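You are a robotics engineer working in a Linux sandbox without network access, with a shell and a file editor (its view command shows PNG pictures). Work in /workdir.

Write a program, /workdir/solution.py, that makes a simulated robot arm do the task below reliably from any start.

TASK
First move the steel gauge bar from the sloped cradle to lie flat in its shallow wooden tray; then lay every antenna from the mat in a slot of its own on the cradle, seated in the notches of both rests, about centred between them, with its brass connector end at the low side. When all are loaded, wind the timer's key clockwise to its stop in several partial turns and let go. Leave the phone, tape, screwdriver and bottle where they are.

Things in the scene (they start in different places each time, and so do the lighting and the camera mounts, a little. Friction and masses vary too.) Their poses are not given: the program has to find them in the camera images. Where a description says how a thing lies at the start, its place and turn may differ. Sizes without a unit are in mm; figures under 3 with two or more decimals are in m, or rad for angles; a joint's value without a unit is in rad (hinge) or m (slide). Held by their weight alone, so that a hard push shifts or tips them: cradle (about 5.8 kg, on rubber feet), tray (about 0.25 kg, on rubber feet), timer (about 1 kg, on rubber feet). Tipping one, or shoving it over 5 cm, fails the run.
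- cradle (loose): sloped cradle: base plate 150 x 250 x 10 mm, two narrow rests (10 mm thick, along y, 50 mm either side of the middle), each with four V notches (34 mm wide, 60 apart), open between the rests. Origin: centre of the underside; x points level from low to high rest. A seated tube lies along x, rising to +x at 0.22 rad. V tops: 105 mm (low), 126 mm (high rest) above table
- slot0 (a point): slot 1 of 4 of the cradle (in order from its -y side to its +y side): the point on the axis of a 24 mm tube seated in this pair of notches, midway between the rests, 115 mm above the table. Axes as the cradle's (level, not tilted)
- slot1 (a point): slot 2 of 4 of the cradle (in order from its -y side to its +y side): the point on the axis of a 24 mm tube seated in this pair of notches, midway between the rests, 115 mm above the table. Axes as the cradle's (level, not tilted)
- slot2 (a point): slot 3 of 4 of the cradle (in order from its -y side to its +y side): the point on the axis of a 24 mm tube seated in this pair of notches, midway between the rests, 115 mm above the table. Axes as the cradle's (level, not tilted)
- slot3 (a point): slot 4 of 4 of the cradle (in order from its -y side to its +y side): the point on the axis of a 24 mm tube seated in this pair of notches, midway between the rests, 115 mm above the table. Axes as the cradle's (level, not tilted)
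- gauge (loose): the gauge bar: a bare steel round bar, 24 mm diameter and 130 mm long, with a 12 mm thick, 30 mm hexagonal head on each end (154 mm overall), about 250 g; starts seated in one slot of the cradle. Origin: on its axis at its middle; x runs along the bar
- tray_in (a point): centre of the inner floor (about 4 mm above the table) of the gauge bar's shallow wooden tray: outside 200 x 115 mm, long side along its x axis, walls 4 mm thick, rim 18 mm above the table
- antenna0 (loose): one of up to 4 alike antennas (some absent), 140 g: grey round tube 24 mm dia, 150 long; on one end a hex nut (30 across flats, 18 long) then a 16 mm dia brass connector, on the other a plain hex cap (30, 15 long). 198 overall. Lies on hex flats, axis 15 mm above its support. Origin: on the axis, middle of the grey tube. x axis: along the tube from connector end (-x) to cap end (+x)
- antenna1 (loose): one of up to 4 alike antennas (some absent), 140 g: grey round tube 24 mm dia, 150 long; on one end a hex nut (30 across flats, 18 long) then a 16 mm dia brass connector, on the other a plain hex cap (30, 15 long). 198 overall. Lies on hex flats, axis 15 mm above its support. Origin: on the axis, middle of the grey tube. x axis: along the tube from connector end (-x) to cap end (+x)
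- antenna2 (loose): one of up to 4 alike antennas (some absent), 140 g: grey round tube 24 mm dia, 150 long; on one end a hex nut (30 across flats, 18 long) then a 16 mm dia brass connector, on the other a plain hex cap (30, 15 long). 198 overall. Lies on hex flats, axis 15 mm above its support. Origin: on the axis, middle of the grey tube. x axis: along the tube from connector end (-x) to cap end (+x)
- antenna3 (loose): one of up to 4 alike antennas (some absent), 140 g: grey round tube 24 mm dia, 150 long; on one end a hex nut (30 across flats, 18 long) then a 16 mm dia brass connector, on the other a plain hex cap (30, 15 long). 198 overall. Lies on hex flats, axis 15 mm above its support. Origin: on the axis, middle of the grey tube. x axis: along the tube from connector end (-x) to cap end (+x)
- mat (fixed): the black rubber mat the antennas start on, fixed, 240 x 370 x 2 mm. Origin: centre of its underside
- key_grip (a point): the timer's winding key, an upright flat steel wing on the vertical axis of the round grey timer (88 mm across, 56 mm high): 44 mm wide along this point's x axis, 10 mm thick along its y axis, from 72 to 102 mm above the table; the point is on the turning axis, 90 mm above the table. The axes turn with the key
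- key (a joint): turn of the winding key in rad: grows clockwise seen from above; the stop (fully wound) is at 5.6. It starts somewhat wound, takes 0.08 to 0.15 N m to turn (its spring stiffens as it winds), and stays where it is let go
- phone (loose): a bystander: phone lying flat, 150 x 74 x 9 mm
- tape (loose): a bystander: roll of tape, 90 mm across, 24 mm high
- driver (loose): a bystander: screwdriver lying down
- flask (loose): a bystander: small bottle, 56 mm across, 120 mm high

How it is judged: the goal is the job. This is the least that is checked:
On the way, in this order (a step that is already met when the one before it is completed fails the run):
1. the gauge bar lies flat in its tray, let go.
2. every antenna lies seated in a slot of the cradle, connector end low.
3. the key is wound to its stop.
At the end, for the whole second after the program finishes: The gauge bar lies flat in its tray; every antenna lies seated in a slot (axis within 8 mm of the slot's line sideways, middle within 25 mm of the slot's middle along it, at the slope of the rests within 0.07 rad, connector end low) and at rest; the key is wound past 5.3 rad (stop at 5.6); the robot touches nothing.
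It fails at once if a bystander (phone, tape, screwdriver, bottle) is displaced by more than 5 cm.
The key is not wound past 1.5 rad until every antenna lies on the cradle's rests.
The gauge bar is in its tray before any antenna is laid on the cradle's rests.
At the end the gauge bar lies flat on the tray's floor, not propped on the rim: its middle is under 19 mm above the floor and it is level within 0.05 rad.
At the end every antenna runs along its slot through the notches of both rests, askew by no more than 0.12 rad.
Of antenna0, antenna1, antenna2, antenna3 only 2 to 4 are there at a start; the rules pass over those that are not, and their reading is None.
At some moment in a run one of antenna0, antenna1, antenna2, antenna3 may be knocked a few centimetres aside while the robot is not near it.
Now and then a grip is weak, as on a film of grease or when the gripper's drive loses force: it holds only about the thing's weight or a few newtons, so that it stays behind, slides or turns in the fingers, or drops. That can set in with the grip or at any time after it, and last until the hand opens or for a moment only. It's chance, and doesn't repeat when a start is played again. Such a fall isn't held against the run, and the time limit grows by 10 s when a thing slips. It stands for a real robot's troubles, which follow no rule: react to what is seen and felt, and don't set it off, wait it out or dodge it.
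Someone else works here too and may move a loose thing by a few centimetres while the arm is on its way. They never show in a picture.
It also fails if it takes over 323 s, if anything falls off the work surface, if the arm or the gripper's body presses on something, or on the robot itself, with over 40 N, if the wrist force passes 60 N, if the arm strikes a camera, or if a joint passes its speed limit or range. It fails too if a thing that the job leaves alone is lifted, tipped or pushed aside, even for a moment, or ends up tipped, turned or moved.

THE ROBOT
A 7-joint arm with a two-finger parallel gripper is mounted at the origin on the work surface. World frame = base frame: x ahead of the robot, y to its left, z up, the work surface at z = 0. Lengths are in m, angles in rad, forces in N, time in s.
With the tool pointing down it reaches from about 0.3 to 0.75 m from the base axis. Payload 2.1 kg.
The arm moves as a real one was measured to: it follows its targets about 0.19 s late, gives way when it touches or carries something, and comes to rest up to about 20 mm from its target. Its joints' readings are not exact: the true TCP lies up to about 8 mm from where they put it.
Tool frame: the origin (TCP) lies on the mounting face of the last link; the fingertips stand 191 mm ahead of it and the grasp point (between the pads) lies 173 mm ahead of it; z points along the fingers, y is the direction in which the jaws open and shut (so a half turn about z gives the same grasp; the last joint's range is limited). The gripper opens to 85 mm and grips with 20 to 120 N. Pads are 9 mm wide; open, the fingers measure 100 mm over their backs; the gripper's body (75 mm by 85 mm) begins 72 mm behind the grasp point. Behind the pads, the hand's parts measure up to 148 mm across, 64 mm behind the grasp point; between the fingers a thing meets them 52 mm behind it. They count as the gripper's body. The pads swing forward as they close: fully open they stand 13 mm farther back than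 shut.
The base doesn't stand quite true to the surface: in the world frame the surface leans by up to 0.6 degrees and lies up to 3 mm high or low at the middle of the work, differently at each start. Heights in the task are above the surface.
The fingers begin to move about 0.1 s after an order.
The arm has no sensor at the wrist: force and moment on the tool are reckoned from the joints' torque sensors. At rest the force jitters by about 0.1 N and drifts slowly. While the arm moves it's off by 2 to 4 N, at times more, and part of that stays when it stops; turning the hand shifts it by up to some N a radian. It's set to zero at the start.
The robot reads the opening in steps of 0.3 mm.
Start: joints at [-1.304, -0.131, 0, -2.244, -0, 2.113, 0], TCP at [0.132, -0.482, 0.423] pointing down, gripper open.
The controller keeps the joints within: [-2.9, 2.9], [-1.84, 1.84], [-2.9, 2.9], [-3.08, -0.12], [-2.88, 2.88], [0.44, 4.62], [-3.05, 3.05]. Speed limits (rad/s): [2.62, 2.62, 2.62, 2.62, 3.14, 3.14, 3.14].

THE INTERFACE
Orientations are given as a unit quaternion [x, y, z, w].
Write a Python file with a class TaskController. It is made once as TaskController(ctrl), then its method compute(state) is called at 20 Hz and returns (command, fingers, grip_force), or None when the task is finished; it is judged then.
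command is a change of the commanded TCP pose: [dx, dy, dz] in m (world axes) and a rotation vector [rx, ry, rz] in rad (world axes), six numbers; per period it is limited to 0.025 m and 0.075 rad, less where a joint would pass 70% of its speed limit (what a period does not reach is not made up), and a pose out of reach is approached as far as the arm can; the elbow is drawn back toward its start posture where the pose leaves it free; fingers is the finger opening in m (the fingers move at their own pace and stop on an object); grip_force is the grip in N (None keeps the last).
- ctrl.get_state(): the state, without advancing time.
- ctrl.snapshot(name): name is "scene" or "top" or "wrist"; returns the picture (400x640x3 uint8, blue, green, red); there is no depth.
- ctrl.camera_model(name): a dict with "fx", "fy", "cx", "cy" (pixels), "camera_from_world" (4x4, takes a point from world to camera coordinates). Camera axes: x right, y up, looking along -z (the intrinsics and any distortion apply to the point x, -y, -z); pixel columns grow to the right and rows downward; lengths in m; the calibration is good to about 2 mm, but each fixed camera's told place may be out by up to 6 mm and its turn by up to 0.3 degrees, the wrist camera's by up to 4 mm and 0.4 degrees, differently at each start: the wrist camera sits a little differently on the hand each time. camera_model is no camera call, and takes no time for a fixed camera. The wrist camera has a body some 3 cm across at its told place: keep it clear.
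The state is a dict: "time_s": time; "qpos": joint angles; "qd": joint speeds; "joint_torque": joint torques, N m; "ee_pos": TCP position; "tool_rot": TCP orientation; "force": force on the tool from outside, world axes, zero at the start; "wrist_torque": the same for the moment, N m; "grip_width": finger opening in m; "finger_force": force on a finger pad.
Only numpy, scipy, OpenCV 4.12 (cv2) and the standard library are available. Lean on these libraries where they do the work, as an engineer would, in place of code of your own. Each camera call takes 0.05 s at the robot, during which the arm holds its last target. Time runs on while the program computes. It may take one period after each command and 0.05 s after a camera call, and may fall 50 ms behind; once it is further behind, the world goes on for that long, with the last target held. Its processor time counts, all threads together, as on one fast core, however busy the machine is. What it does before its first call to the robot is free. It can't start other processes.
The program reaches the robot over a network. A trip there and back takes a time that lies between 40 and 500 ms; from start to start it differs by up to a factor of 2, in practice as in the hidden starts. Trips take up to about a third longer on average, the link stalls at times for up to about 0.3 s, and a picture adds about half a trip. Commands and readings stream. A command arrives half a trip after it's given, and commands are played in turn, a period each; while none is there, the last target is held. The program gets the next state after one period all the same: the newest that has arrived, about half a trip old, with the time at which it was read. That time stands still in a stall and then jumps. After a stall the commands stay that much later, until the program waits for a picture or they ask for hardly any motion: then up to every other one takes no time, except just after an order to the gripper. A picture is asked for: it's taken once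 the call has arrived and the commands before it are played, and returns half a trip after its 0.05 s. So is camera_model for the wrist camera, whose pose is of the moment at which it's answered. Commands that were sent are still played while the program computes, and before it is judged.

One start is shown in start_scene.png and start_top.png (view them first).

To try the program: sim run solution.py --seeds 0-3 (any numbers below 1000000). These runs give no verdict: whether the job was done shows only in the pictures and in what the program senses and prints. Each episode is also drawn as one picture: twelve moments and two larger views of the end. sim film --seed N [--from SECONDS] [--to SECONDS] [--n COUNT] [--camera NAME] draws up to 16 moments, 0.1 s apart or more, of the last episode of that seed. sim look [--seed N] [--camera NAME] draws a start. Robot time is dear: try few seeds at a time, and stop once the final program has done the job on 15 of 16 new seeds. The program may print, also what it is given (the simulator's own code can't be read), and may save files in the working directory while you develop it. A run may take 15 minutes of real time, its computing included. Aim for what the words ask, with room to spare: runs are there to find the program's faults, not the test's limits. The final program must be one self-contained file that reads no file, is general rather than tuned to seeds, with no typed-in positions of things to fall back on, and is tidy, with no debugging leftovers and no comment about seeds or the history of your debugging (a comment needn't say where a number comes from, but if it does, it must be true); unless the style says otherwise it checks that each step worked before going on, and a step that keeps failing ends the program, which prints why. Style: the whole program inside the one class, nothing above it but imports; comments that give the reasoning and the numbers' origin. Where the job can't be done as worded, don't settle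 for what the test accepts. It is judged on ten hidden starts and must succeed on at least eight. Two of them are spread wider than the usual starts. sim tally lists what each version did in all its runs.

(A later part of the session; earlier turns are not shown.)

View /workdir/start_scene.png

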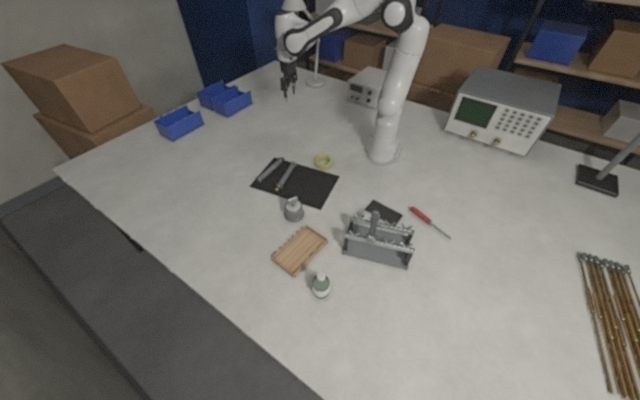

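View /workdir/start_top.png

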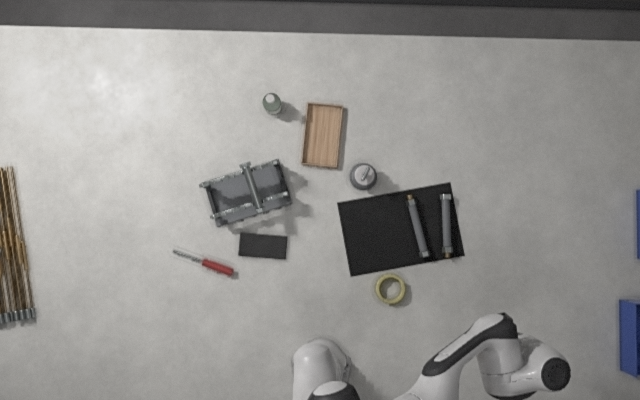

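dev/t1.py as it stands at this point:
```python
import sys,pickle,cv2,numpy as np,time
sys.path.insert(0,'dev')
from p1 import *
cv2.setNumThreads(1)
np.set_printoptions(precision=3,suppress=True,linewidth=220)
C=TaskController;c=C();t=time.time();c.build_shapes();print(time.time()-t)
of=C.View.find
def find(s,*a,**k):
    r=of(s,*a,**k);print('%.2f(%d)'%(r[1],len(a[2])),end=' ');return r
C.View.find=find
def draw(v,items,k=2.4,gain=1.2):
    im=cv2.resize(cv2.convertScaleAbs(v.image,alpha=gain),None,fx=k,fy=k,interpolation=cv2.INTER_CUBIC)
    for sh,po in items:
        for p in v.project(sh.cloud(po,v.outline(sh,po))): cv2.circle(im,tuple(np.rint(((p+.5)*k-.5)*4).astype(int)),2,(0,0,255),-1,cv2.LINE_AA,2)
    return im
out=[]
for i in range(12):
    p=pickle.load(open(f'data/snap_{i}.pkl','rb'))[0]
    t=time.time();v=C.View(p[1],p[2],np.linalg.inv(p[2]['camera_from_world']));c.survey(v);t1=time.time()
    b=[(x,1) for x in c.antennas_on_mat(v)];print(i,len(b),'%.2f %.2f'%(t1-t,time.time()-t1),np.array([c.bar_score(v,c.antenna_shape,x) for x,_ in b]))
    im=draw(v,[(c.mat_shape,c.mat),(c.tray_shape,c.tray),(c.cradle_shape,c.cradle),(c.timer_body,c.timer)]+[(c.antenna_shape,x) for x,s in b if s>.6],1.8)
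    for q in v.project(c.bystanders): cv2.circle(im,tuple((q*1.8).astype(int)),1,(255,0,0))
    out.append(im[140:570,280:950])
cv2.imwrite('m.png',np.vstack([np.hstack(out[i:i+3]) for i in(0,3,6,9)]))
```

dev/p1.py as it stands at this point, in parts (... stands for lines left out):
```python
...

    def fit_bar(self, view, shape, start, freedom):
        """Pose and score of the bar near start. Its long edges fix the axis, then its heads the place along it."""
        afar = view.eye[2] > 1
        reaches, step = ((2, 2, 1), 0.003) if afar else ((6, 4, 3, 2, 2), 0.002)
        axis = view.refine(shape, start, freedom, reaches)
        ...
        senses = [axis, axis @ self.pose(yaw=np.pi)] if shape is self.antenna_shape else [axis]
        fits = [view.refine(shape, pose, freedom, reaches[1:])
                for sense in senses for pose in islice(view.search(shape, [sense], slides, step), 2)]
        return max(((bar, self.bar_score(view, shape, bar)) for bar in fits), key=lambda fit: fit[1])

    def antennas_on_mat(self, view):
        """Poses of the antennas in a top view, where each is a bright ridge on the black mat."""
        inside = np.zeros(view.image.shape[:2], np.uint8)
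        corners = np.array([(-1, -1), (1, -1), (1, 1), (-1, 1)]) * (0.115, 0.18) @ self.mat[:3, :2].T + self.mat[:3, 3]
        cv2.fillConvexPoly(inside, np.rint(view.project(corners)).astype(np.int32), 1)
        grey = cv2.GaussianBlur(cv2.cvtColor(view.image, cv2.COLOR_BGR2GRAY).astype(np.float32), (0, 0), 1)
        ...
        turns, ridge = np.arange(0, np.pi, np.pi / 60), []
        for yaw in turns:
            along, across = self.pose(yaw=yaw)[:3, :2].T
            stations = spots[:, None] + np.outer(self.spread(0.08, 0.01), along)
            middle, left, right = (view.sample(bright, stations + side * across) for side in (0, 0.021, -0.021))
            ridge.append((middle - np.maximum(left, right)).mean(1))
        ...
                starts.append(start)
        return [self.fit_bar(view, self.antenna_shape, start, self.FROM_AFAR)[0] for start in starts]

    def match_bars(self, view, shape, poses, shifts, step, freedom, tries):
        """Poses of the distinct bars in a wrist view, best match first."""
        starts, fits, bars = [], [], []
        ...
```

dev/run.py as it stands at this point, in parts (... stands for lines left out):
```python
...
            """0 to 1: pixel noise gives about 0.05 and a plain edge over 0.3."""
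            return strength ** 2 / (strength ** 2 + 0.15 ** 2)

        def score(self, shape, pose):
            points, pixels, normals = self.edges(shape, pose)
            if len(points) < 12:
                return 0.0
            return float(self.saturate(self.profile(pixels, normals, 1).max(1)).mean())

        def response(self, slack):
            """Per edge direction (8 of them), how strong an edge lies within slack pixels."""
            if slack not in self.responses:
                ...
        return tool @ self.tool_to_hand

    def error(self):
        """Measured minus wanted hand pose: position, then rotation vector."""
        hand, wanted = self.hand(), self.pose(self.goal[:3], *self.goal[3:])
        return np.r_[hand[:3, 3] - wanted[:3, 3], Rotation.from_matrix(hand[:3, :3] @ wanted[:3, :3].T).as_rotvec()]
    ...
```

```bash
cd /workdir; python3 - <<'E'
s=open('dev/p1.py').read()
s=s.replace("(0.115, 0.18) @","(0.112, 0.177) @")
a=s.index("            stations = spots[:, None]");b=s.index("    def match_bars")
s=s[:a]+'''            stations = spots[:, None] + np.outer(self.spread(0.1, 0.01), along)
            middle, left, right = (view.sample(bright, stations + side * across) for side in (0, 0.021, -0.021))
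            contrast = middle - np.maximum(left, right)
            # The ridge must hold over most of an antenna's length, not only on average.
            ridge.append(contrast.mean(1) * (np.mean(contrast > 0.25, axis=1) > 0.65))
        ridge, bars = np.array(ridge), []
        for index in np.argsort(-ridge, axis=None)[:np.count_nonzero(ridge > 0.3)]:
            bar = self.pose(spots[index % len(spots)], turns[index // len(spots)])
            if all(self.gap(bar, other) > 0.03 for other in bars):
                tip = np.outer(np.linspace(0.075, 0.115, 14), bar[:3, 0])
                ahead, behind = (view.sample(view.warmth, bar[:3, 3] + side * tip).max() for side in (1, -1))
                bars.append(bar @ self.pose(yaw=np.pi if ahead > behind else 0) @ self.pose((0.009, 0, -0.003)))
        return bars

'''+s[b:]
a=s.index("        afar = view.eye[2] > 1");b=s.index("        return max(((bar, self.bar_score")
s=s[:a]+'''        axis, fits = view.refine(shape, start, freedom), []
        slides = self.spread(0.06, 0.0015)
        for sense in [axis, axis @ self.pose(yaw=np.pi)] if shape is self.antenna_shape else [axis]:
            scores = view.scores(shape, sense, np.outer(slides, sense[:3, 0]))
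            for _ in range(2):
                best = slides[scores.argmax()]
                scores[np.abs(slides - best) < 0.008] = 0
                fits.append(view.refine(shape, sense @ self.pose((best, 0, 0)), freedom, (4, 3, 2, 2)))
'''+s[b:]
a=s.index("        def score(self");b=s.index("        def response")
s=s[:a]+'''        def scores(self, shape, pose, shifts):
            """About the share of the shape's visible outline that the picture confirms, at each small shift."""
            shown = self.outline(shape, pose)
            if len(shown) < 30:
                return np.zeros(len(shifts))
            points, _, normals = self.edges(shape, pose, shown)
            return np.array([self.saturate(self.profile(self.project(points + shift), normals, 1).max(1)).mean()
                             for shift in shifts])

        def score(self, shape, pose):
            return float(self.scores(shape, pose, np.zeros((1, 3)))[0])

'''+s[b:]
open('dev/p1.py','w').write(s)
E
OPENBLAS_NUM_THREADS=1 python3 dev/t1.py
cat > dev/p2.py <<'E'

    def look(self):
        """A wrist view taken at rest, with the hand as a screen."""
        yield from self.rest()
        image = self.ctrl.snapshot("wrist")
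        self.state = self.ctrl.get_state()
        hand = self.hand()
        return self.View(image, self.wrist_model, hand @ self.hand_eye, [(self.hand_shape(self.state["grip_width"]), hand)])

    def relocate(self, view, shape, pose, reach, turn, least):
        """A standing thing's pose within reach and turn of where it was, or None if it does not show there."""
        yaw = self.heading(pose)[0]
        step = 0.004 if reach > 0.02 else 0.003
        poses = [self.pose(pose[:3, 3], yaw + angle) for angle in self.spread(turn, 0.2 if turn > 1 else 0.04)]
        found, score = view.find(shape, poses, self.grid(reach, step), step, self.STANDING)
        return found if score > least else None

    def see_cradle(self, view):
        found = self.relocate(view, self.cradle_shape, self.cradle, 0.06, 0.24, 0.5)
        if found is None:  # the top camera can hardly tell the high rest from the low one
            found = self.relocate(view, self.cradle_shape, self.cradle @ self.pose(yaw=np.pi), 0.06, 0.24, 0.6)
        self.cradle = self.cradle if found is None else found
        return found is not None

    def see_tray(self, view):
        found = self.relocate(view.in_colour(), self.tray_shape, self.tray, 0.06, 0.32, 0.5)
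        self.tray = self.tray if found is None else found
        return found is not None

    def see_timer(self, view, reach):
        """Updates the timer's pose, whose x axis runs along the key."""
        found = self.relocate(view, self.timer_shape, self.timer, reach, np.pi / 2, 0.5)
        self.timer = self.timer if found is None else found
        return found is not None

    def see_bars(self, view, shape, guess, reach):
        """Bars within reach of a guess and lying much as it does, nearest first."""
        yaw, rise = self.heading(guess)
        poses = [self.pose(guess[:3, 3], yaw + angle, rise) for angle in self.spread(0.6 if reach > 0.02 else 0.1, 0.05)]
        freedom = self.LYING if abs(rise) < 0.03 else self.ASKEW
        bars = self.match_bars(view, shape, poses, self.grid(reach, 0.005), 0.005, freedom, 5 if reach > 0.02 else 2)
        return sorted(bars, key=lambda bar: self.gap(bar, guess))

    def see_held(self, view, shape, held):
        """Pose of the held bar in the hand frame, or None if it has turned out of recognition."""
        hand = self.hand()
        bar, score = self.fit_bar(view, shape, hand @ held, self.HELD)
        if score < self.BAR_SEEN + 0.1:
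            poses = [hand @ self.pose((0, 0, -self.DEPTH), rise=angle) for angle in self.spread(1.2, 0.08)]
            starts = view.search(shape, poses, np.outer(self.spread(0.05, 0.004), hand[:3, 0]) * [0, 0, 0], 0.004)
            fits = [self.fit_bar(view, shape, start, self.HELD) for start in islice(starts, 4)]
            bar, score = max(fits + [(bar, score)], key=lambda fit: fit[1])
        return np.linalg.inv(hand) @ bar if score > self.BAR_SEEN - 0.1 else None

    # ------------------------------------------------------------------ moving

    def tool(self):
        tool = np.eye(4)
        tool[:3, :3], tool[:3, 3] = Rotation.from_quat(self.state["tool_rot"]).as_matrix(), self.state["ee_pos"]
        return tool

    def hand(self):
        return self.tool() @ self.tool_to_hand

    def error(self):
        """Measured minus wanted hand pose: position, then rotation vector."""
        hand, wanted = self.hand(), self.pose(self.goal[:3], *self.goal[3:])
        return np.r_[hand[:3, 3] - wanted[:3, 3], Rotation.from_matrix(hand[:3, :3] @ wanted[:3, :3].T).as_rotvec()]

    def tick(self, servo=0):
        """One period. The arm stops some mm short of its target, so the target is the goal plus a trim, which
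        integrates the error on the axes in servo. Trim that is still on its way to the arm is not added again."""
        if self.holding and self.state["grip_width"] < 0.015:
            self.holding = False
            raise self.Dropped
        if self.state["time_s"] > self.last_reading:
            self.trim = self.trim - 0.25 * np.array(servo) * (self.error() + self.trim - self.trims[0])
            self.trim = np.clip(self.trim, *np.outer([-1, 1], [0.02] * 3 + [0.08] * 3))
        self.last_reading = self.state["time_s"]
        self.trims.append(self.trim)
        target = self.pose(self.goal[:3] + self.trim[:3], *self.goal[3:])
        target[:3, :3] = Rotation.from_rotvec(self.trim[3:]).as_matrix() @ target[:3, :3]
        target = target @ np.linalg.inv(self.tool_to_hand)
        shift = target[:3, 3] - self.sent[:3, 3]
        turn = Rotation.from_matrix(target[:3, :3] @ self.sent[:3, :3].T).as_rotvec()
        share = 1 / max(1, np.linalg.norm(shift) / 0.0245, np.linalg.norm(turn) / 0.074)
        self.sent[:3, 3] += share * shift
        self.sent[:3, :3] = Rotation.from_rotvec(share * turn).as_matrix() @ self.sent[:3, :3]
        yield share * np.r_[shift, turn], self.opening, self.grip

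    def rest(self):
        """Wait until the commands have taken effect and fresh readings show that the hand stands still."""
        for _ in range(self.lag - min(self.idle_ticks, self.lag)):
            yield from self.tick()
        for _ in range(40):
            before, then = self.hand(), self.state["time_s"]
            yield from self.tick()
            change = np.abs(self.hand() - before) / max(self.state["time_s"] - then, 1e-9)
            if self.state["time_s"] > then and change[:3, 3].max() < 0.008 and change[:3, :3].max() < 0.04:
                return

    def start_from_here(self):
        """Take the measured pose as the commanded one. The controller cuts commands near a joint's limits."""
        hand, self.sent = self.hand(), self.tool()
        yaw, rise = self.heading(hand)
        self.goal = np.r_[hand[:3, 3], self.goal[3] + self.wrap(yaw - self.goal[3]), rise]
        self.trim = np.zeros(6)
        self.trims.extend([self.trim] * self.lag)

    def path(self, goal, speed, turn_rate=1.35):
        """Goals a period apart with ramped speed. They are interpolated about the base axis, so that the last
        joint runs straight from its start to its end and stays in range."""
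        def polar(g):
            return np.r_[np.hypot(g[0], g[1]), np.arctan2(g[1], g[0]), g[2:]]

        start, change = polar(self.goal), polar(goal) - polar(self.goal)
        length = np.linalg.norm([change[0], change[1] * (start[0] + max(change[0], 0)), change[2]])
        seconds = max(length / speed + abs(change[4]) / 2, np.linalg.norm(change[3:]) / turn_rate,
                      abs(change[1] - change[3]) / 1.6)
        steps = max(int(np.ceil(seconds * 20)), 1)
        ramp = min(int(np.clip(speed * 23, 3, 8)), steps + 2)
        for share in np.cumsum(np.convolve(np.ones(steps), np.ones(ramp))) / (steps * ramp):
            radius, bearing, *others = start + share * change
            self.idle_ticks = 0
            yield np.array([radius * np.cos(bearing), radius * np.sin(bearing), *others])

    def move(self, goal, speed=0.35):
        for self.goal in self.path(goal, speed):
            yield from self.tick()

    def settle(self, tolerance, patience=1.2):
        """Trim the hand onto its goal; whether it got near enough to go on."""
        yield from self.rest()
        if np.abs(self.error() / ([0.015] * 3 + [0.06] * 3)).max() > 1:
            goal = self.goal
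            self.start_from_here()
            yield from self.move(goal, 0.15)
            yield from self.rest()
        for _ in range(round(patience * 20)):
            if np.abs(self.error() / ([tolerance] * 3 + [8 * tolerance] * 3)).max() < 1:
                break
            yield from self.tick(1)
        return np.abs(self.error() / ([0.006] * 3 + [0.05] * 3)).max() < 1

    @staticmethod
    def above(goal, height):
        return goal + [0, 0, height, 0, 0]

    def travel(self, at, yaw, height=None):
        """Straight up to cruising height, then across with the hand upright."""
        height = height or self.CRUISE
        if self.goal[2] < self.CRUISE - 0.005:
            yield from self.move(np.r_[self.goal[:2], self.CRUISE, self.goal[3:]])
        radius = np.hypot(*at[:2])
        yield from self.move(np.r_[at[:2] * np.clip(radius, 0.32, 0.74) / radius, height, yaw, 0])

    def lower(self, goal, speed=0.06):
        """Sink to a goal while trimming the other axes; stop at a push of 10 N (the reading errs by up to 4 N
        in motion). Returns whether the hand got there."""
        free = self.state["force"]
        goals = list(self.path(goal, speed))
        for self.goal in goals + goals[-1:] * self.lag:
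            yield from self.tick((1, 1, 0, 1, 1, 1))
            if np.linalg.norm(self.state["force"] - free) > 10:
                self.goal = np.r_[self.goal[:2], self.hand()[2, 3], self.goal[3:]]
                break
        yield from self.rest()
        return self.hand()[2, 3] - goal[2] < 0.006

    def fingers(self, opening, grip=None):
        """Order the fingers and wait until they have stopped."""
        self.opening, self.grip, self.holding = opening, grip or self.grip, False
        widths = deque(maxlen=3)
        for count in range(50):
            then = self.state["time_s"]
            yield from self.tick()
            if self.state["time_s"] > then:
                widths.append(self.state["grip_width"])
            arrived = abs(self.state["grip_width"] - opening) < 0.002
            pressing = opening == 0 and (self.state["finger_force"] > 0.5 * self.grip or count > 25)
            if arrived or (pressing and len(widths) == 3 and np.ptp(widths) < 0.0004):
                break
        return self.state["grip_width"]

    def yaw_for(self, heading, at, limit=None):
        """The hand yaw for a heading that the last joint can reach, or the nearest to it."""
        bearing, limit = np.arctan2(at[1], at[0]), limit or self.WRIST_RANGE
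        offset = self.goal[3] + self.wrap(heading - self.goal[3]) - bearing
        if abs(offset) > np.pi + 0.05:  # a little slack spares a full turn when the heading wavers about there
            offset = self.wrap(offset)
        return bearing + np.clip(offset, -limit, limit)

    # ------------------------------------------------------------------ handling bars

    def obstacles(self, bars=()):
        """Points on everything that stands on the table."""
        things = [(self.cradle_shape, self.cradle), (self.timer_shape, self.timer), *bars,
                  *((shape, self.cradle @ on) for shape, on in self.cradle_shape.cargo.values())]
        corners = np.array([(-1, -1), (1, -1), (1, 1), (-1, 1), (-1, -1)]) * (0.098, 0.0555)
        rim = np.vstack([np.linspace(a, b, 40) for a, b in zip(corners, corners[1:])])
        rim = np.c_[rim, np.full(len(rim), 0.018)] @ self.tray[:3, :3].T + self.tray[:3, 3]
        return np.vstack([self.bystanders, rim] + [shape.cloud(pose) for shape, pose in things])

    def choose_sense(self, shape, bar, target):
        """0 or pi: the hand's x axis along the bar or against it, whichever suits the last joint at both ends of
        the trip. Falling a little short at the pick is harmless, as the closing pads square the bar."""
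        def twist(pose, sense):
            return abs(self.wrap(self.heading(pose)[0] + sense - np.arctan2(pose[1, 3], pose[0, 3])))

        def cost(sense):
            pick, place = twist(bar, sense), twist(target, sense)
            if shape is self.gauge_shape:
                return pick
            return 0.5 * pick + place + 10 * max(pick - self.WRIST_RANGE, 0) + 100 * max(place - 2.75, 0)

        return min((0, np.pi), key=cost)

    def plan_grasp(self, shape, bar, sense, neighbours):
        """Goal and opening nearest the bar's balance point that leave the hand 5 mm of room."""
        obstacles = self.obstacles([(self.antenna_shape, other) for other in neighbours])
        yaw, rise = self.heading(bar @ self.pose(yaw=sense))
        yaw, rise = self.yaw_for(yaw, bar[:3, 3]), np.clip(rise, -0.4, 0.4)
        balance, options = self.BALANCE * (shape is self.antenna_shape), []
        for shift, opening in product((0, -0.012, 0.012, -0.024, 0.024, -0.04, 0.04, -0.055, 0.055), (0.046, 0.038, 0.031)):
            hand = self.pose(bar[:3, 3] + (balance + shift) * bar[:3, 0], yaw, rise) @ self.pose((0, 0, self.DEPTH))
            room = self.hand_shape(opening).clearance(hand, obstacles)
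            options.append((min(room, 0.005) - 0.08 * abs(shift) + 0.15 * opening, np.r_[hand[:3, 3], yaw, rise], opening))
            if room > 0.005 and len(options) == 1:
                break
        return max(options, key=lambda option: option[0])[1:]

    def unclaimed(self, bars):
        """Those of the bars that are not known to lie where they belong."""
        known = [self.cradle @ on for _, on in self.cradle_shape.cargo.values()] + ([self.gauge] if self.stowed else [])
        return [bar for bar in bars if all(self.gap(bar, other) > 0.012 or abs(bar[2, 3] - other[2, 3]) > 0.02
                                           for other in known)]

    def pick(self, shape, guess, target):
        """Grip the bar near guess. Returns where it lay (None if it is not there) and its pose in the hand."""
        self.opening = 0.046
        sense = self.choose_sense(shape, guess, target)
        if np.linalg.norm(self.goal[:2] - guess[:2, 3]) > 0.03 or self.goal[2] > guess[2, 3] + 0.2 or not self.just_seen:
            yield from self.travel(guess[:3, 3], self.yaw_for(self.heading(guess)[0] + sense, guess[:3, 3]))
            bars = self.unclaimed(self.see_bars((yield from self.look()), shape, guess, 0.1))
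        else:
            bars = [guess]
        self.just_seen = False
        if not bars:
            return None, None
        bar, neighbours = bars[0], bars[1:] if shape is self.antenna_shape else self.waiting
        for _ in range(3):
            sense = self.choose_sense(shape, bar, target)
            grasp, self.opening = self.plan_grasp(shape, bar, sense, neighbours)
            if abs(grasp[3] - self.goal[3]) > 0.3 or np.linalg.norm(grasp[:2] - self.goal[:2]) > 0.03:
                yield from self.travel(grasp, grasp[3])
            yield from self.move(self.above(grasp, self.HOVER))
            view = yield from self.look()
            bars = self.see_bars(view, shape, bar, 0.015) or self.unclaimed(self.see_bars(view, shape, bar, 0.07))
            if not bars:
                return None, None
            stayed = np.abs(bars[0] - bar)[:3, 3].max() < 0.015 and bars[0][:3, 0] @ bar[:3, 0] > 0.98
            bar = bars[0]
            if stayed:
                break
        else:
            return bar, None
        grasp, self.opening = self.plan_grasp(shape, bar, sense, neighbours)
        yield from self.move(self.above(grasp, self.HOVER), 0.1)
        if not (yield from self.settle(0.0015)) or not (yield from self.lower(grasp)):
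            print("could not get the fingers round the bar")
            return bar, None
        width = yield from self.fingers(0, 80)
        if not 0.02 < width < 0.028:
            print(f"the fingers closed to {1000 * width:.0f} mm, not on the tube")
            yield from self.fingers(0.046)
            return bar, None
        self.holding = True
        along = (bar[:3, 3] - grasp[:3]) @ bar[:3, 0]
        rise = self.heading(bar @ self.pose(yaw=sense))[1] - grasp[4]
        held = self.pose((0, 0, -self.DEPTH), rise=rise) @ self.pose(yaw=sense) @ self.pose((along, 0, 0))
        yield from self.move(self.above(grasp, 0.02), 0.1)
        return bar, held

    def release_goal(self, shape, target, held):
        """The goal that puts the held bar at target, with the hand tilted no more than 0.45 rad."""
        options = [target] + [target @ self.pose(yaw=np.pi)] * (shape is self.gauge_shape)
        bearing = np.arctan2(target[1, 3], target[0, 3])
        goals = []
        for option in options:
            yaw = self.heading(option)[0] + (0 if held[0, 0] > 0 else np.pi)
            rise = (self.heading(option)[1] - self.heading(held)[1]) * np.sign(held[0, 0])
            yaw = self.yaw_for(yaw, option[:3, 3], 3.0)
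            turned = self.pose(yaw=yaw, rise=np.clip(rise, -0.45, 0.45))
            goals.append(np.r_[option[:3, 3] - turned[:3, :3] @ held[:3, 3], yaw, np.clip(rise, -0.45, 0.45)])
        return min(goals, key=lambda goal: abs(goal[3] - bearing))

    def place(self, shape, held, see, aim, fussy):
        """Lay the held bar at aim(held), looking twice with see on the way. A fussy place gives up, and returns
        False, if the bar has slid or turned too far in the fingers."""
        goal = self.release_goal(shape, aim(held), held)
        yield from self.travel(goal, goal[3])
        agreed = 0
        for _ in range(5):
            view = yield from self.look()
            seen = self.see_held(view, shape, held)
            held = held if seen is None else seen
            self.held = held
            if fussy and (seen is None or not self.well_held(held)):
                return False
            view.screens.append((shape, self.hand() @ held))
            if not see(view):
                yield from self.travel(goal, goal[3], self.CRUISE + 0.05)
                continue
            before, goal = goal, self.release_goal(shape, aim(held), held)
            close = self.goal[2] < goal[2] + self.HOVER + 0.015
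            if not (close and np.abs(goal - before)[:3].max() < 0.012):
                if np.linalg.norm(goal[:2] - self.goal[:2]) > 0.03 or abs(goal[3] - self.goal[3]) > 0.3:
                    yield from self.travel(goal, goal[3])
                yield from self.move(self.above(goal, self.HOVER))
                continue
            yield from self.move(self.above(goal, self.HOVER), 0.1)
            yield from self.settle(0.0015)
            if (yield from self.lower(self.above(goal, 0.001))) or agreed or not fussy:
                yield from self.fingers(0.042)
                yield from self.move(self.above(self.goal, 0.03), 0.12)
                return True
            agreed += 1
            yield from self.move(self.above(goal, self.HOVER), 0.1)
        raise self.Failure("the place for the bar cannot be found or keeps moving")

    def well_held(self, held):
        """Whether the fingers still fit between the rests and the hand can still give the bar its slope."""
        return abs(held[0, 3]) < 0.032 and abs(self.heading(held)[1]) < 0.2

    def aim_at_tray(self, held):
        """Flat on the tray's floor, as near its middle as leaves the hand 25 mm from the tall things."""
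        obstacles = self.obstacles()
        obstacles = obstacles[obstacles[:, 2] > self.tray[2, 3] + 0.035]

        def merit(target):
            goal = self.release_goal(self.gauge_shape, target, held)
            room = self.hand_shape(0.042).clearance(self.pose(goal[:3], *goal[3:]), obstacles)
            return min(room, 0.025) - 0.1 * np.linalg.norm(target[:2, 3] - self.tray[:2, 3])

        return max((self.tray @ self.pose((x, y, 0.019)) for x, y in product((0, -0.008, 0.008), (0, -0.01, 0.01, -0.02, 0.02))),
                   key=merit)

    def choose_seat(self):
        """A free slot and a place along it, keeping the antenna from the bottle and from where the hand will wind
        the key. With room to spare the slot farthest from the mat goes first, so nothing passes over loaded ones."""
        turn = np.arange(0, 2 * np.pi, 0.15)
        winding = [self.timer[:3, 3] + np.c_[radius * np.cos(turn), radius * np.sin(turn), np.full(len(turn), z)]
                   for radius, z in ((0.025, 0.09), (0.04, 0.12), (0.065, 0.15))]
        obstacles = np.vstack([self.bystanders, *winding])

        def merit(option):
            bar = self.cradle @ self.seat(*option)
            return (min(self.antenna_shape.clearance(bar, obstacles), 0.02) - 0.3 * abs(option[1])
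                    + 0.01 * np.linalg.norm(bar[:2, 3] - self.mat[:2, 3]))

        free = [slot for slot in range(len(self.SLOTS)) if slot not in self.cradle_shape.cargo]
        return max(product(free, (0, -0.008, 0.008)), key=merit)

    def aim_at_mat(self, held):
        """The place on the mat with the most room for an antenna and the hand."""
        obstacles = self.obstacles([(self.antenna_shape, bar) for bar in self.waiting])
        options = [self.mat @ self.pose((0, y, 0.019)) for y in self.spread(0.14, 0.02)]
        target = max(options, key=lambda at: min(self.hand_shape(0.046).clearance(at, obstacles),
                                                 self.antenna_shape.clearance(at, obstacles), 0.04)
                     - 0.01 * np.linalg.norm(at[:3, 3] - self.mat[:3, 3]))
        outward = (target[:2, 0] @ target[:2, 3] > 0) == (held[0, 0] > 0)
        return target if outward else target @ self.pose(yaw=np.pi)

    def hunt(self, shape, near):
        """Search for a bar that fell or is not where it was: first around near, then over the rest of the work."""
        self.opening, self.holding = 0.085, False
        places = [near, near, self.cradle[:3, 3], self.tray[:3, 3], self.mat[:3, 3], self.timer[:3, 3]]
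        for count, at in enumerate(places):
            # The second look turns the hand, to see what the fingers hid.
            yield from self.travel(at, np.arctan2(at[1], at[0]) + (1.5 if count == 1 else 0), 0.29)
            view = yield from self.look()
            self.see_cradle(view) if np.linalg.norm(self.cradle[:2, 3] - at[:2]) < 0.15 else None
            bars = self.stray_bars(view, shape)
            if bars:
                return min(bars, key=lambda bar: np.linalg.norm(bar[:2, 3] - near[:2]))
        raise self.Failure("a bar is nowhere to be seen")

    def stray_bars(self, view, shape):
        """Bars in a wrist view that lie any way round: on the table, propped on something, or on the cradle."""
        busy = self.busy(view)
        busy[np.arange(busy.shape[0]) % 6 > 0] = busy[:, np.arange(busy.shape[1]) % 6 > 0] = False
        bars = []
        for height, rises, reach in ((0.02, (0,), 1), (0.04, (-0.2, 0.2), 1), (0.125, (-0.22, 0, 0.22), 0.17),
                                     (0.065, (-0.9, -0.6, 0.6, 0.9), 0.22)):
            spots = view.lift(busy, height)
            spots = spots[(np.linalg.norm(spots[:, :2] - self.cradle[:2, 3], axis=1) < reach)
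                          & (np.linalg.norm(spots[:, :2] - self.goal[:2], axis=1) < 0.25)]
            if len(spots):
                middle = np.r_[self.goal[:2], height]
                poses = [self.pose(middle, yaw, rise) for yaw, rise in product(np.arange(0, np.pi, np.pi / 45), rises)]
                bars += self.unclaimed(self.match_bars(view, shape, poses, spots - middle, 0.007, self.ASKEW, 8))
            if bars:
                break
        return bars

    # ------------------------------------------------------------------ the job

    def inspect(self, at, yaw, see, name):
        """Look down on a thing from cruising height, and from higher if it does not show."""
        for height in (self.CRUISE, self.CRUISE + 0.08):
            yield from self.travel(at, self.yaw_for(yaw, at), height)
            view = yield from self.look()
            if see(view):
                return view
        raise self.Failure(f"the wrist camera does not show the {name}")

    def facing_out(self, pose):
        """The yaw along a thing's x axis that keeps the last joint near the middle of its range."""
        bearing = np.arctan2(pose[1, 3], pose[0, 3])
        return bearing + self.wrap(self.heading(pose)[0] - bearing, np.pi)

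    def find_gauge(self):
        view = yield from self.inspect(self.cradle[:3, 3], self.facing_out(self.cradle), self.see_cradle, "cradle")
        fits = [self.fit_bar(view, self.gauge_shape, self.cradle @ self.seat(slot), self.LYING) for slot in range(4)]
        self.gauge, score = max(fits, key=lambda fit: fit[1])
        self.just_seen = score > self.BAR_SEEN

    def gauge_in_tray(self, view):
        """Whether the view shows the gauge flat on the tray's floor; also updates where it lies."""
        if not self.see_tray(view):
            return False
        bars = self.see_bars(view, self.gauge_shape, self.gauge, 0.015) or self.see_bars(view, self.gauge_shape, self.gauge, 0.07)
        if not bars:
            return False
        self.gauge = bars[0]
        inside = self.gauge_shape.cloud(np.linalg.inv(self.tray) @ self.gauge)
        return bool((np.abs(inside[:, :2]).max(0) < (0.1, 0.0565)).all() and inside[:, 2].max() < 0.043)

    def stow_gauge(self):
        for _ in range(5):
            try:
                bar, held = yield from self.pick(self.gauge_shape, self.gauge, self.tray)
                if bar is None:
                    self.gauge = yield from self.hunt(self.gauge_shape, self.gauge[:3, 3])
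                    continue
                self.gauge = bar
                if held is None:
                    continue
                yield from self.place(self.gauge_shape, held, self.see_tray, self.aim_at_tray, fussy=False)
                self.gauge = self.aim_at_tray(held)
                yield from self.move(self.above(self.goal, 0.07))
                self.stowed = self.gauge_in_tray((yield from self.look()))
                if self.stowed:
                    return
                print("the gauge does not lie flat in the tray")
            except self.Dropped:
                self.gauge = yield from self.recover(self.gauge_shape, self.gauge)
        raise self.Failure("the gauge bar could not be laid flat in its tray")

    def recover(self, shape, origin):
        """Where a bar that slipped from the fingers is now."""
        print(f"a bar slipped from the fingers at {self.state['time_s']:.0f} s")
        hand = self.hand()[:3, 3]
        self.opening = 0.046
        if np.linalg.norm(hand - origin[:3, 3]) < 0.06:
            return origin
        return (yield from self.hunt(shape, hand))

    def load_antenna(self):
        """One try at taking the first waiting antenna to a slot. Wherever else it ends up, it waits there."""
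        shape, (slot, along) = self.antenna_shape, self.choose_seat()
        guess = self.waiting.pop(0)
        try:
            bar, held = yield from self.pick(shape, guess, self.cradle @ self.seat(slot))
            if bar is None:
                self.waiting.insert(0, (yield from self.hunt(shape, guess[:3, 3])))
                return
            # A neighbour may have been taken in its stead, which leaves this one waiting.
            self.waiting = sorted([guess] + self.waiting, key=lambda other: self.gap(bar, other))[1:]
            guess = bar
            if held is None:
                self.waiting.append(bar)
                return
            yield from self.travel(self.goal, self.goal[3])
            seen = self.see_held((yield from self.look()), shape, held)
            self.held = held if seen is None else seen
            if seen is None or not self.well_held(seen) or not (yield from self.place(
                    shape, seen, self.see_cradle, lambda _: self.cradle @ self.seat(slot, along), fussy=True)):
                print("the antenna has slid or turned in the fingers: laying it down to grip it anew")
                target = self.aim_at_mat(self.held)
                yield from self.place(shape, self.held, lambda view: True, lambda _: target, fussy=False)
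                self.waiting.insert(0, target)
                return
        except self.Dropped:
            self.waiting.insert(0, (yield from self.recover(shape, guess)))
            return
        self.cradle_shape.cargo[slot] = (shape, self.seat(slot, along))
        yield from self.travel(self.goal, self.goal[3])
        view = yield from self.look()
        if self.see_cradle(view):
            self.check_slots(view, [slot])

    def check_slots(self, view, slots):
        """Antennas that the view does not show seated in these slots go back on the waiting list."""
        for slot in slots:
            shape, on = self.cradle_shape.cargo.pop(slot)
            bar, score = self.fit_bar(view, shape, self.cradle @ on, self.LYING)
            if score > self.BAR_SEEN - 0.1 and self.seat_of(bar, 0.021) == slot:
                self.cradle_shape.cargo[slot] = (shape, np.linalg.inv(self.cradle) @ bar)
            else:
                print(f"the antenna in slot {slot + 1} is not seated")
                self.waiting.insert(0, bar if score > self.BAR_SEEN else self.cradle @ on)

    def load_antennas(self):
        for _ in range(len(self.waiting) + 6):
            if self.waiting:
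                yield from self.load_antenna()
            if not self.waiting:
                self.opening = 0.085
                view = yield from self.inspect(self.cradle[:3, 3], self.facing_out(self.cradle), self.see_cradle, "cradle")
                self.check_slots(view, list(self.cradle_shape.cargo))
                if not self.waiting:
                    return
        raise self.Failure("an antenna could not be seated in the cradle")

    def wind(self):
        self.opening = 0.04
        yield from self.inspect(self.timer[:3, 3], np.arctan2(self.timer[1, 3], self.timer[0, 3]) + 1.0,
                                lambda view: self.see_timer(view, 0.06), "timer")
        for stroke in range(4):
            bearing = np.arctan2(self.timer[1, 3], self.timer[0, 3])
            yaw = bearing + 2.6 - (bearing + 2.6 - self.heading(self.timer)[0]) % np.pi
            def goal():
                return np.r_[self.timer[:3, 3] + 0.102 * self.timer[:3, 2], yaw + self.wrap(self.heading(self.timer)[0] - yaw, np.pi), 0]
            yield from self.move(np.r_[goal()[:2], max(self.goal[2], goal()[2] + 0.035), yaw, 0])
            yield from self.move(self.above(goal(), 0.035))
            self.see_timer((yield from self.look()), 0.04)
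            yield from self.move(self.above(goal(), 0.035), 0.1)
            yield from self.settle(0.0015)
            yield from self.lower(goal())
            self.see_timer((yield from self.look()), 0.009)
            yield from self.move(goal(), 0.05)
            yield from self.settle(0.0007, 2)
            self.see_timer((yield from self.look()), 0.009)
            yield from self.fingers(0, self.KEYGRIP)
            for self.goal in self.path(self.goal - [0, 0, 0, 1.7, 0], 0.1, 0.6):
                yield from self.tick((1, 1, 1, 1, 1, 0))
            self.see_timer((yield from self.look()), 0.009)
            yield from self.fingers(0.04)
            yield from self.move(self.above(self.goal, 0.035), 0.12)
            self.see_timer((yield from self.look()), 0.02)

    KEYGRIP = 60

    def job(self):
        top = self.top_view()
        image = self.ctrl.snapshot("wrist")
        sent = self.ctrl.get_state()["time_s"]
        self.wrist_model = self.ctrl.camera_model("wrist")
        self.state = self.ctrl.get_state()
        # A command shows in the readings after a round trip (just timed) and about 0.25 s of arm lag.
        self.lag = round(20 * (min(self.state["time_s"] - sent, 0.6) + 0.27))
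        self.trims = deque(maxlen=self.lag)
        self.goal = np.r_[0, 0, 0, self.heading(self.hand())]
        self.start_from_here()
        self.hand_eye = self.calibrate_wrist(image, np.linalg.inv(self.wrist_model["camera_from_world"] @ self.hand()))
        self.survey(top)
        self.waiting = self.antennas_on_mat(top)
        if not 2 <= len(self.waiting) <= 4:
            raise self.Failure(f"{len(self.waiting)} antennas show on the mat, not 2 to 4")
        self.waiting.sort(key=lambda bar: np.linalg.norm(bar[:2, 3] - self.cradle[:2, 3]))
        yield from self.find_gauge()
        yield from self.stow_gauge()
        yield from self.load_antennas()
        yield from self.wind()

    def __init__(self, ctrl):
        cv2.setNumThreads(1)  # the time of all threads is charged, so more of them gain nothing
        self.build_shapes()
        self.ctrl, self.top_model = ctrl, ctrl.camera_model("top")
        self.tool_to_hand = self.pose((0, 0, 0.173), roll=np.pi)
        self.opening, self.grip, self.holding, self.stowed, self.just_seen = 0.085, 80, False, False, False
        self.last_reading, self.idle_ticks = 0.0, 0
        self.steps = self.job()

    def compute(self, state):
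        self.state = state
        self.idle_ticks += 1
        try:
            return next(self.steps, None)
        except self.Failure as reason:
            print(f"stopped at {state['time_s']:.0f} s: {reason}")
            return None
E
cat > dev/dbg.py <<'E'


import pickle, time, traceback, zlib, os
Base = TaskController
np.set_printoptions(precision=3, suppress=True, linewidth=200)
class TaskController(Base):
    def __init__(s, ctrl):
        s.L=[];s.P=[];s.T=[];s.top=None;s.cpu=0
        super().__init__(ctrl)
    def say(s,*a):
        line='%6.1f '%s.state['time_s']+' '.join(str(x) for x in a);s.T.append(line)
    def fmt(s,p): return None if p is None else '%s %s'%(np.round(p[:3,3]*1e3,1),np.round(Rotation.from_matrix(p[:3,:3]).as_euler('ZYX'),3))
    def top_view(s):
        v=super().top_view()
        if s.top is None: s.top=(v.image,v.model)
        return v
    def calibrate_wrist(s,im,told):
        r=super().calibrate_wrist(im,told);s.say('calib',(r-told)[:3,3]*1e3,'lag',s.lag);return r
    def look(s):
        v=yield from super().look()
        s.P.append(dict(t=s.state['time_s'],im=v.image,model=v.model,pose=v.pose,hand=s.hand(),w=s.state['grip_width'],fits=[],cradle=s.cradle.copy(),cargo={k:x[1] for k,x in s.cradle_shape.cargo.items()}))
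        s.say('LOOK',len(s.P)-1,'goal',s.goal,'err',np.round(s.error()*1e3,1));return v
    def name(s,sh): return [k for k,x in s.__dict__.items() if x is sh][0]
    def note(s,sh,p,v):
        if p is not None: s.P[-1]['fits'].append((s.name(sh),p))
    def relocate(s,v,sh,p,reach,turn,least):
        t=time.process_time();r=super().relocate(v,sh,p,reach,turn,least)
        q=r if r is not None else super().relocate(v,sh,p,reach,turn,0)
        s.note(sh,q,v);s.say('  ',s.name(sh),s.fmt(q),'score %.2f'%(v.score(sh,q) if q is not None else 0),'' if r is not None else 'REJECT','cpu %.2f'%(time.process_time()-t));return r
    def fit_bar(s,v,sh,p,f):
        r=super().fit_bar(v,sh,p,f);s.say('      fit',s.name(sh),s.fmt(r[0]),'%.2f'%r[1])
        if r[1]>s.BAR_SEEN-.1: s.note(sh,r[0],v)
        return r
    def see_held(s,v,sh,h):
        r=super().see_held(v,sh,h);s.say('   held',s.fmt(r),'was',s.fmt(h));return r
    def seat_of(s,bar,*a):
        r=super().seat_of(bar,*a);s.say('   seat',r,None if r is None else s.fmt(np.linalg.inv(s.cradle@s.seat(r))@bar));return r
    def lower(s,g,*a):
        f=s.state['force'];r=yield from super().lower(g,*a);s.say('lower',r,'err',np.round(s.error()*1e3,1),'dF',s.state['force']-f);return r
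    def settle(s,*a):
        t=s.state['time_s'];r=yield from super().settle(*a);s.say('settle',r,'%.1fs'%(s.state['time_s']-t),np.round(s.error()*1e3,1));return r
    def fingers(s,*a):
        t=s.state['time_s'];r=yield from super().fingers(*a);s.say('fingers',a,'%.1f'%(r*1e3),'%.1fs'%(s.state['time_s']-t),'F %.0f'%s.state['finger_force']);return r
    def compute(s,st):
        try: r=super().compute(st)
        except Exception: traceback.print_exc();print(traceback.format_exc());r=None
        if hasattr(s,'trim'): s.L.append((dict(st),s.goal.copy(),s.trim.copy(),s.opening,s.grip))
        if r is None or (st['time_s']>318 and not hasattr(s,'saved')):
            s.saved=1;tag='%08x'%zlib.crc32(s.top[0].tobytes())
            pickle.dump(dict(L=s.L,P=s.P,top=s.top),open('/workdir/data/run_%s.pkl'%tag,'wb'))
            open('/workdir/data/run_%s.txt'%tag,'w').write('\n'.join(s.T)+'\n');print('tag',tag,'cpu %.1f'%time.process_time())
        return r
E
cat > dev/go.sh <<'E'
#!/bin/bash
# usage: go.sh seeds [extra.py]
cd /workdir; cat $SRC dev/dbg.py $2 > dev/run.py
sim run dev/run.py --seeds $1 > data/out.txt; cat data/out.txt
awk '/^seed [0-9]+:/{s=$2;sub(":","",s)} /tag /{print s,$2}' data/out.txt | while read s t; do mv data/run_$t.pkl data/s$s.pkl; mv data/run_$t.txt data/s$s.txt; done
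E
chmod +x dev/go.sh
```

View /workdir/m.png

```text
0.09956526756286621
0.99(1279) 0.74(180) 0.68(583) 0.89(2272) 0.79(2003) 0 2 0.68 0.06 [0.774 0.844]
0.99(1016) 0.78(190) 0.70(1005) 0.96(2462) 0.86(2114) 1 4 0.69 0.12 [0.824 0.703 0.717 0.776]
0.99(1080) 0.78(185) 0.69(661) 0.90(2435) 0.80(2088) 2 3 0.62 0.09 [0.808 0.798 0.51 ]
0.99(1071) 0.75(175) 0.67(552) 0.95(2139) 0.82(1796) 3 3 0.66 0.09 [0.704 0.588 0.558]
0.99(970) 0.75(176) 0.70(662) 0.93(2342) 0.78(2004) 4 4 0.60 0.12 [0.692 0.774 0.761 0.651]
0.98(1260) 0.75(176) 0.71(1002) 0.95(2315) 0.88(2091) 5 3 0.63 0.08 [0.799 0.814 0.805]
0.99(912) 0.68(174) 0.63(1106) 0.94(2237) 0.66(1923) 6 4 0.64 0.11 [0.71  0.633 0.678 0.697]
0.99(1059) 0.78(183) 0.71(552) 0.92(1968) 0.84(1675) 7 4 0.62 0.12 [0.825 0.657 0.801 0.79 ]
0.99(1111) 0.75(182) 0.71(742) 0.95(2149) 0.80(1803) 8 3 0.68 0.09 [0.674 0.739 0.748]
0.99(1081) 0.77(174) 0.68(818) 0.89(2774) 0.89(2628) 9 3 0.68 0.09 [0.789 0.801 0.768]
0.99(1092) 0.75(172) 0.67(551) 0.93(2259) 0.75(1962) 10 3 0.72 0.08 [0.768 0.782 0.77 ]
0.99(988) 0.76(185) 0.59(1049) 0.93(2167) 0.86(1897) 11 4 0.67 0.12 [0.722 0.739 0.752 0.846]
```

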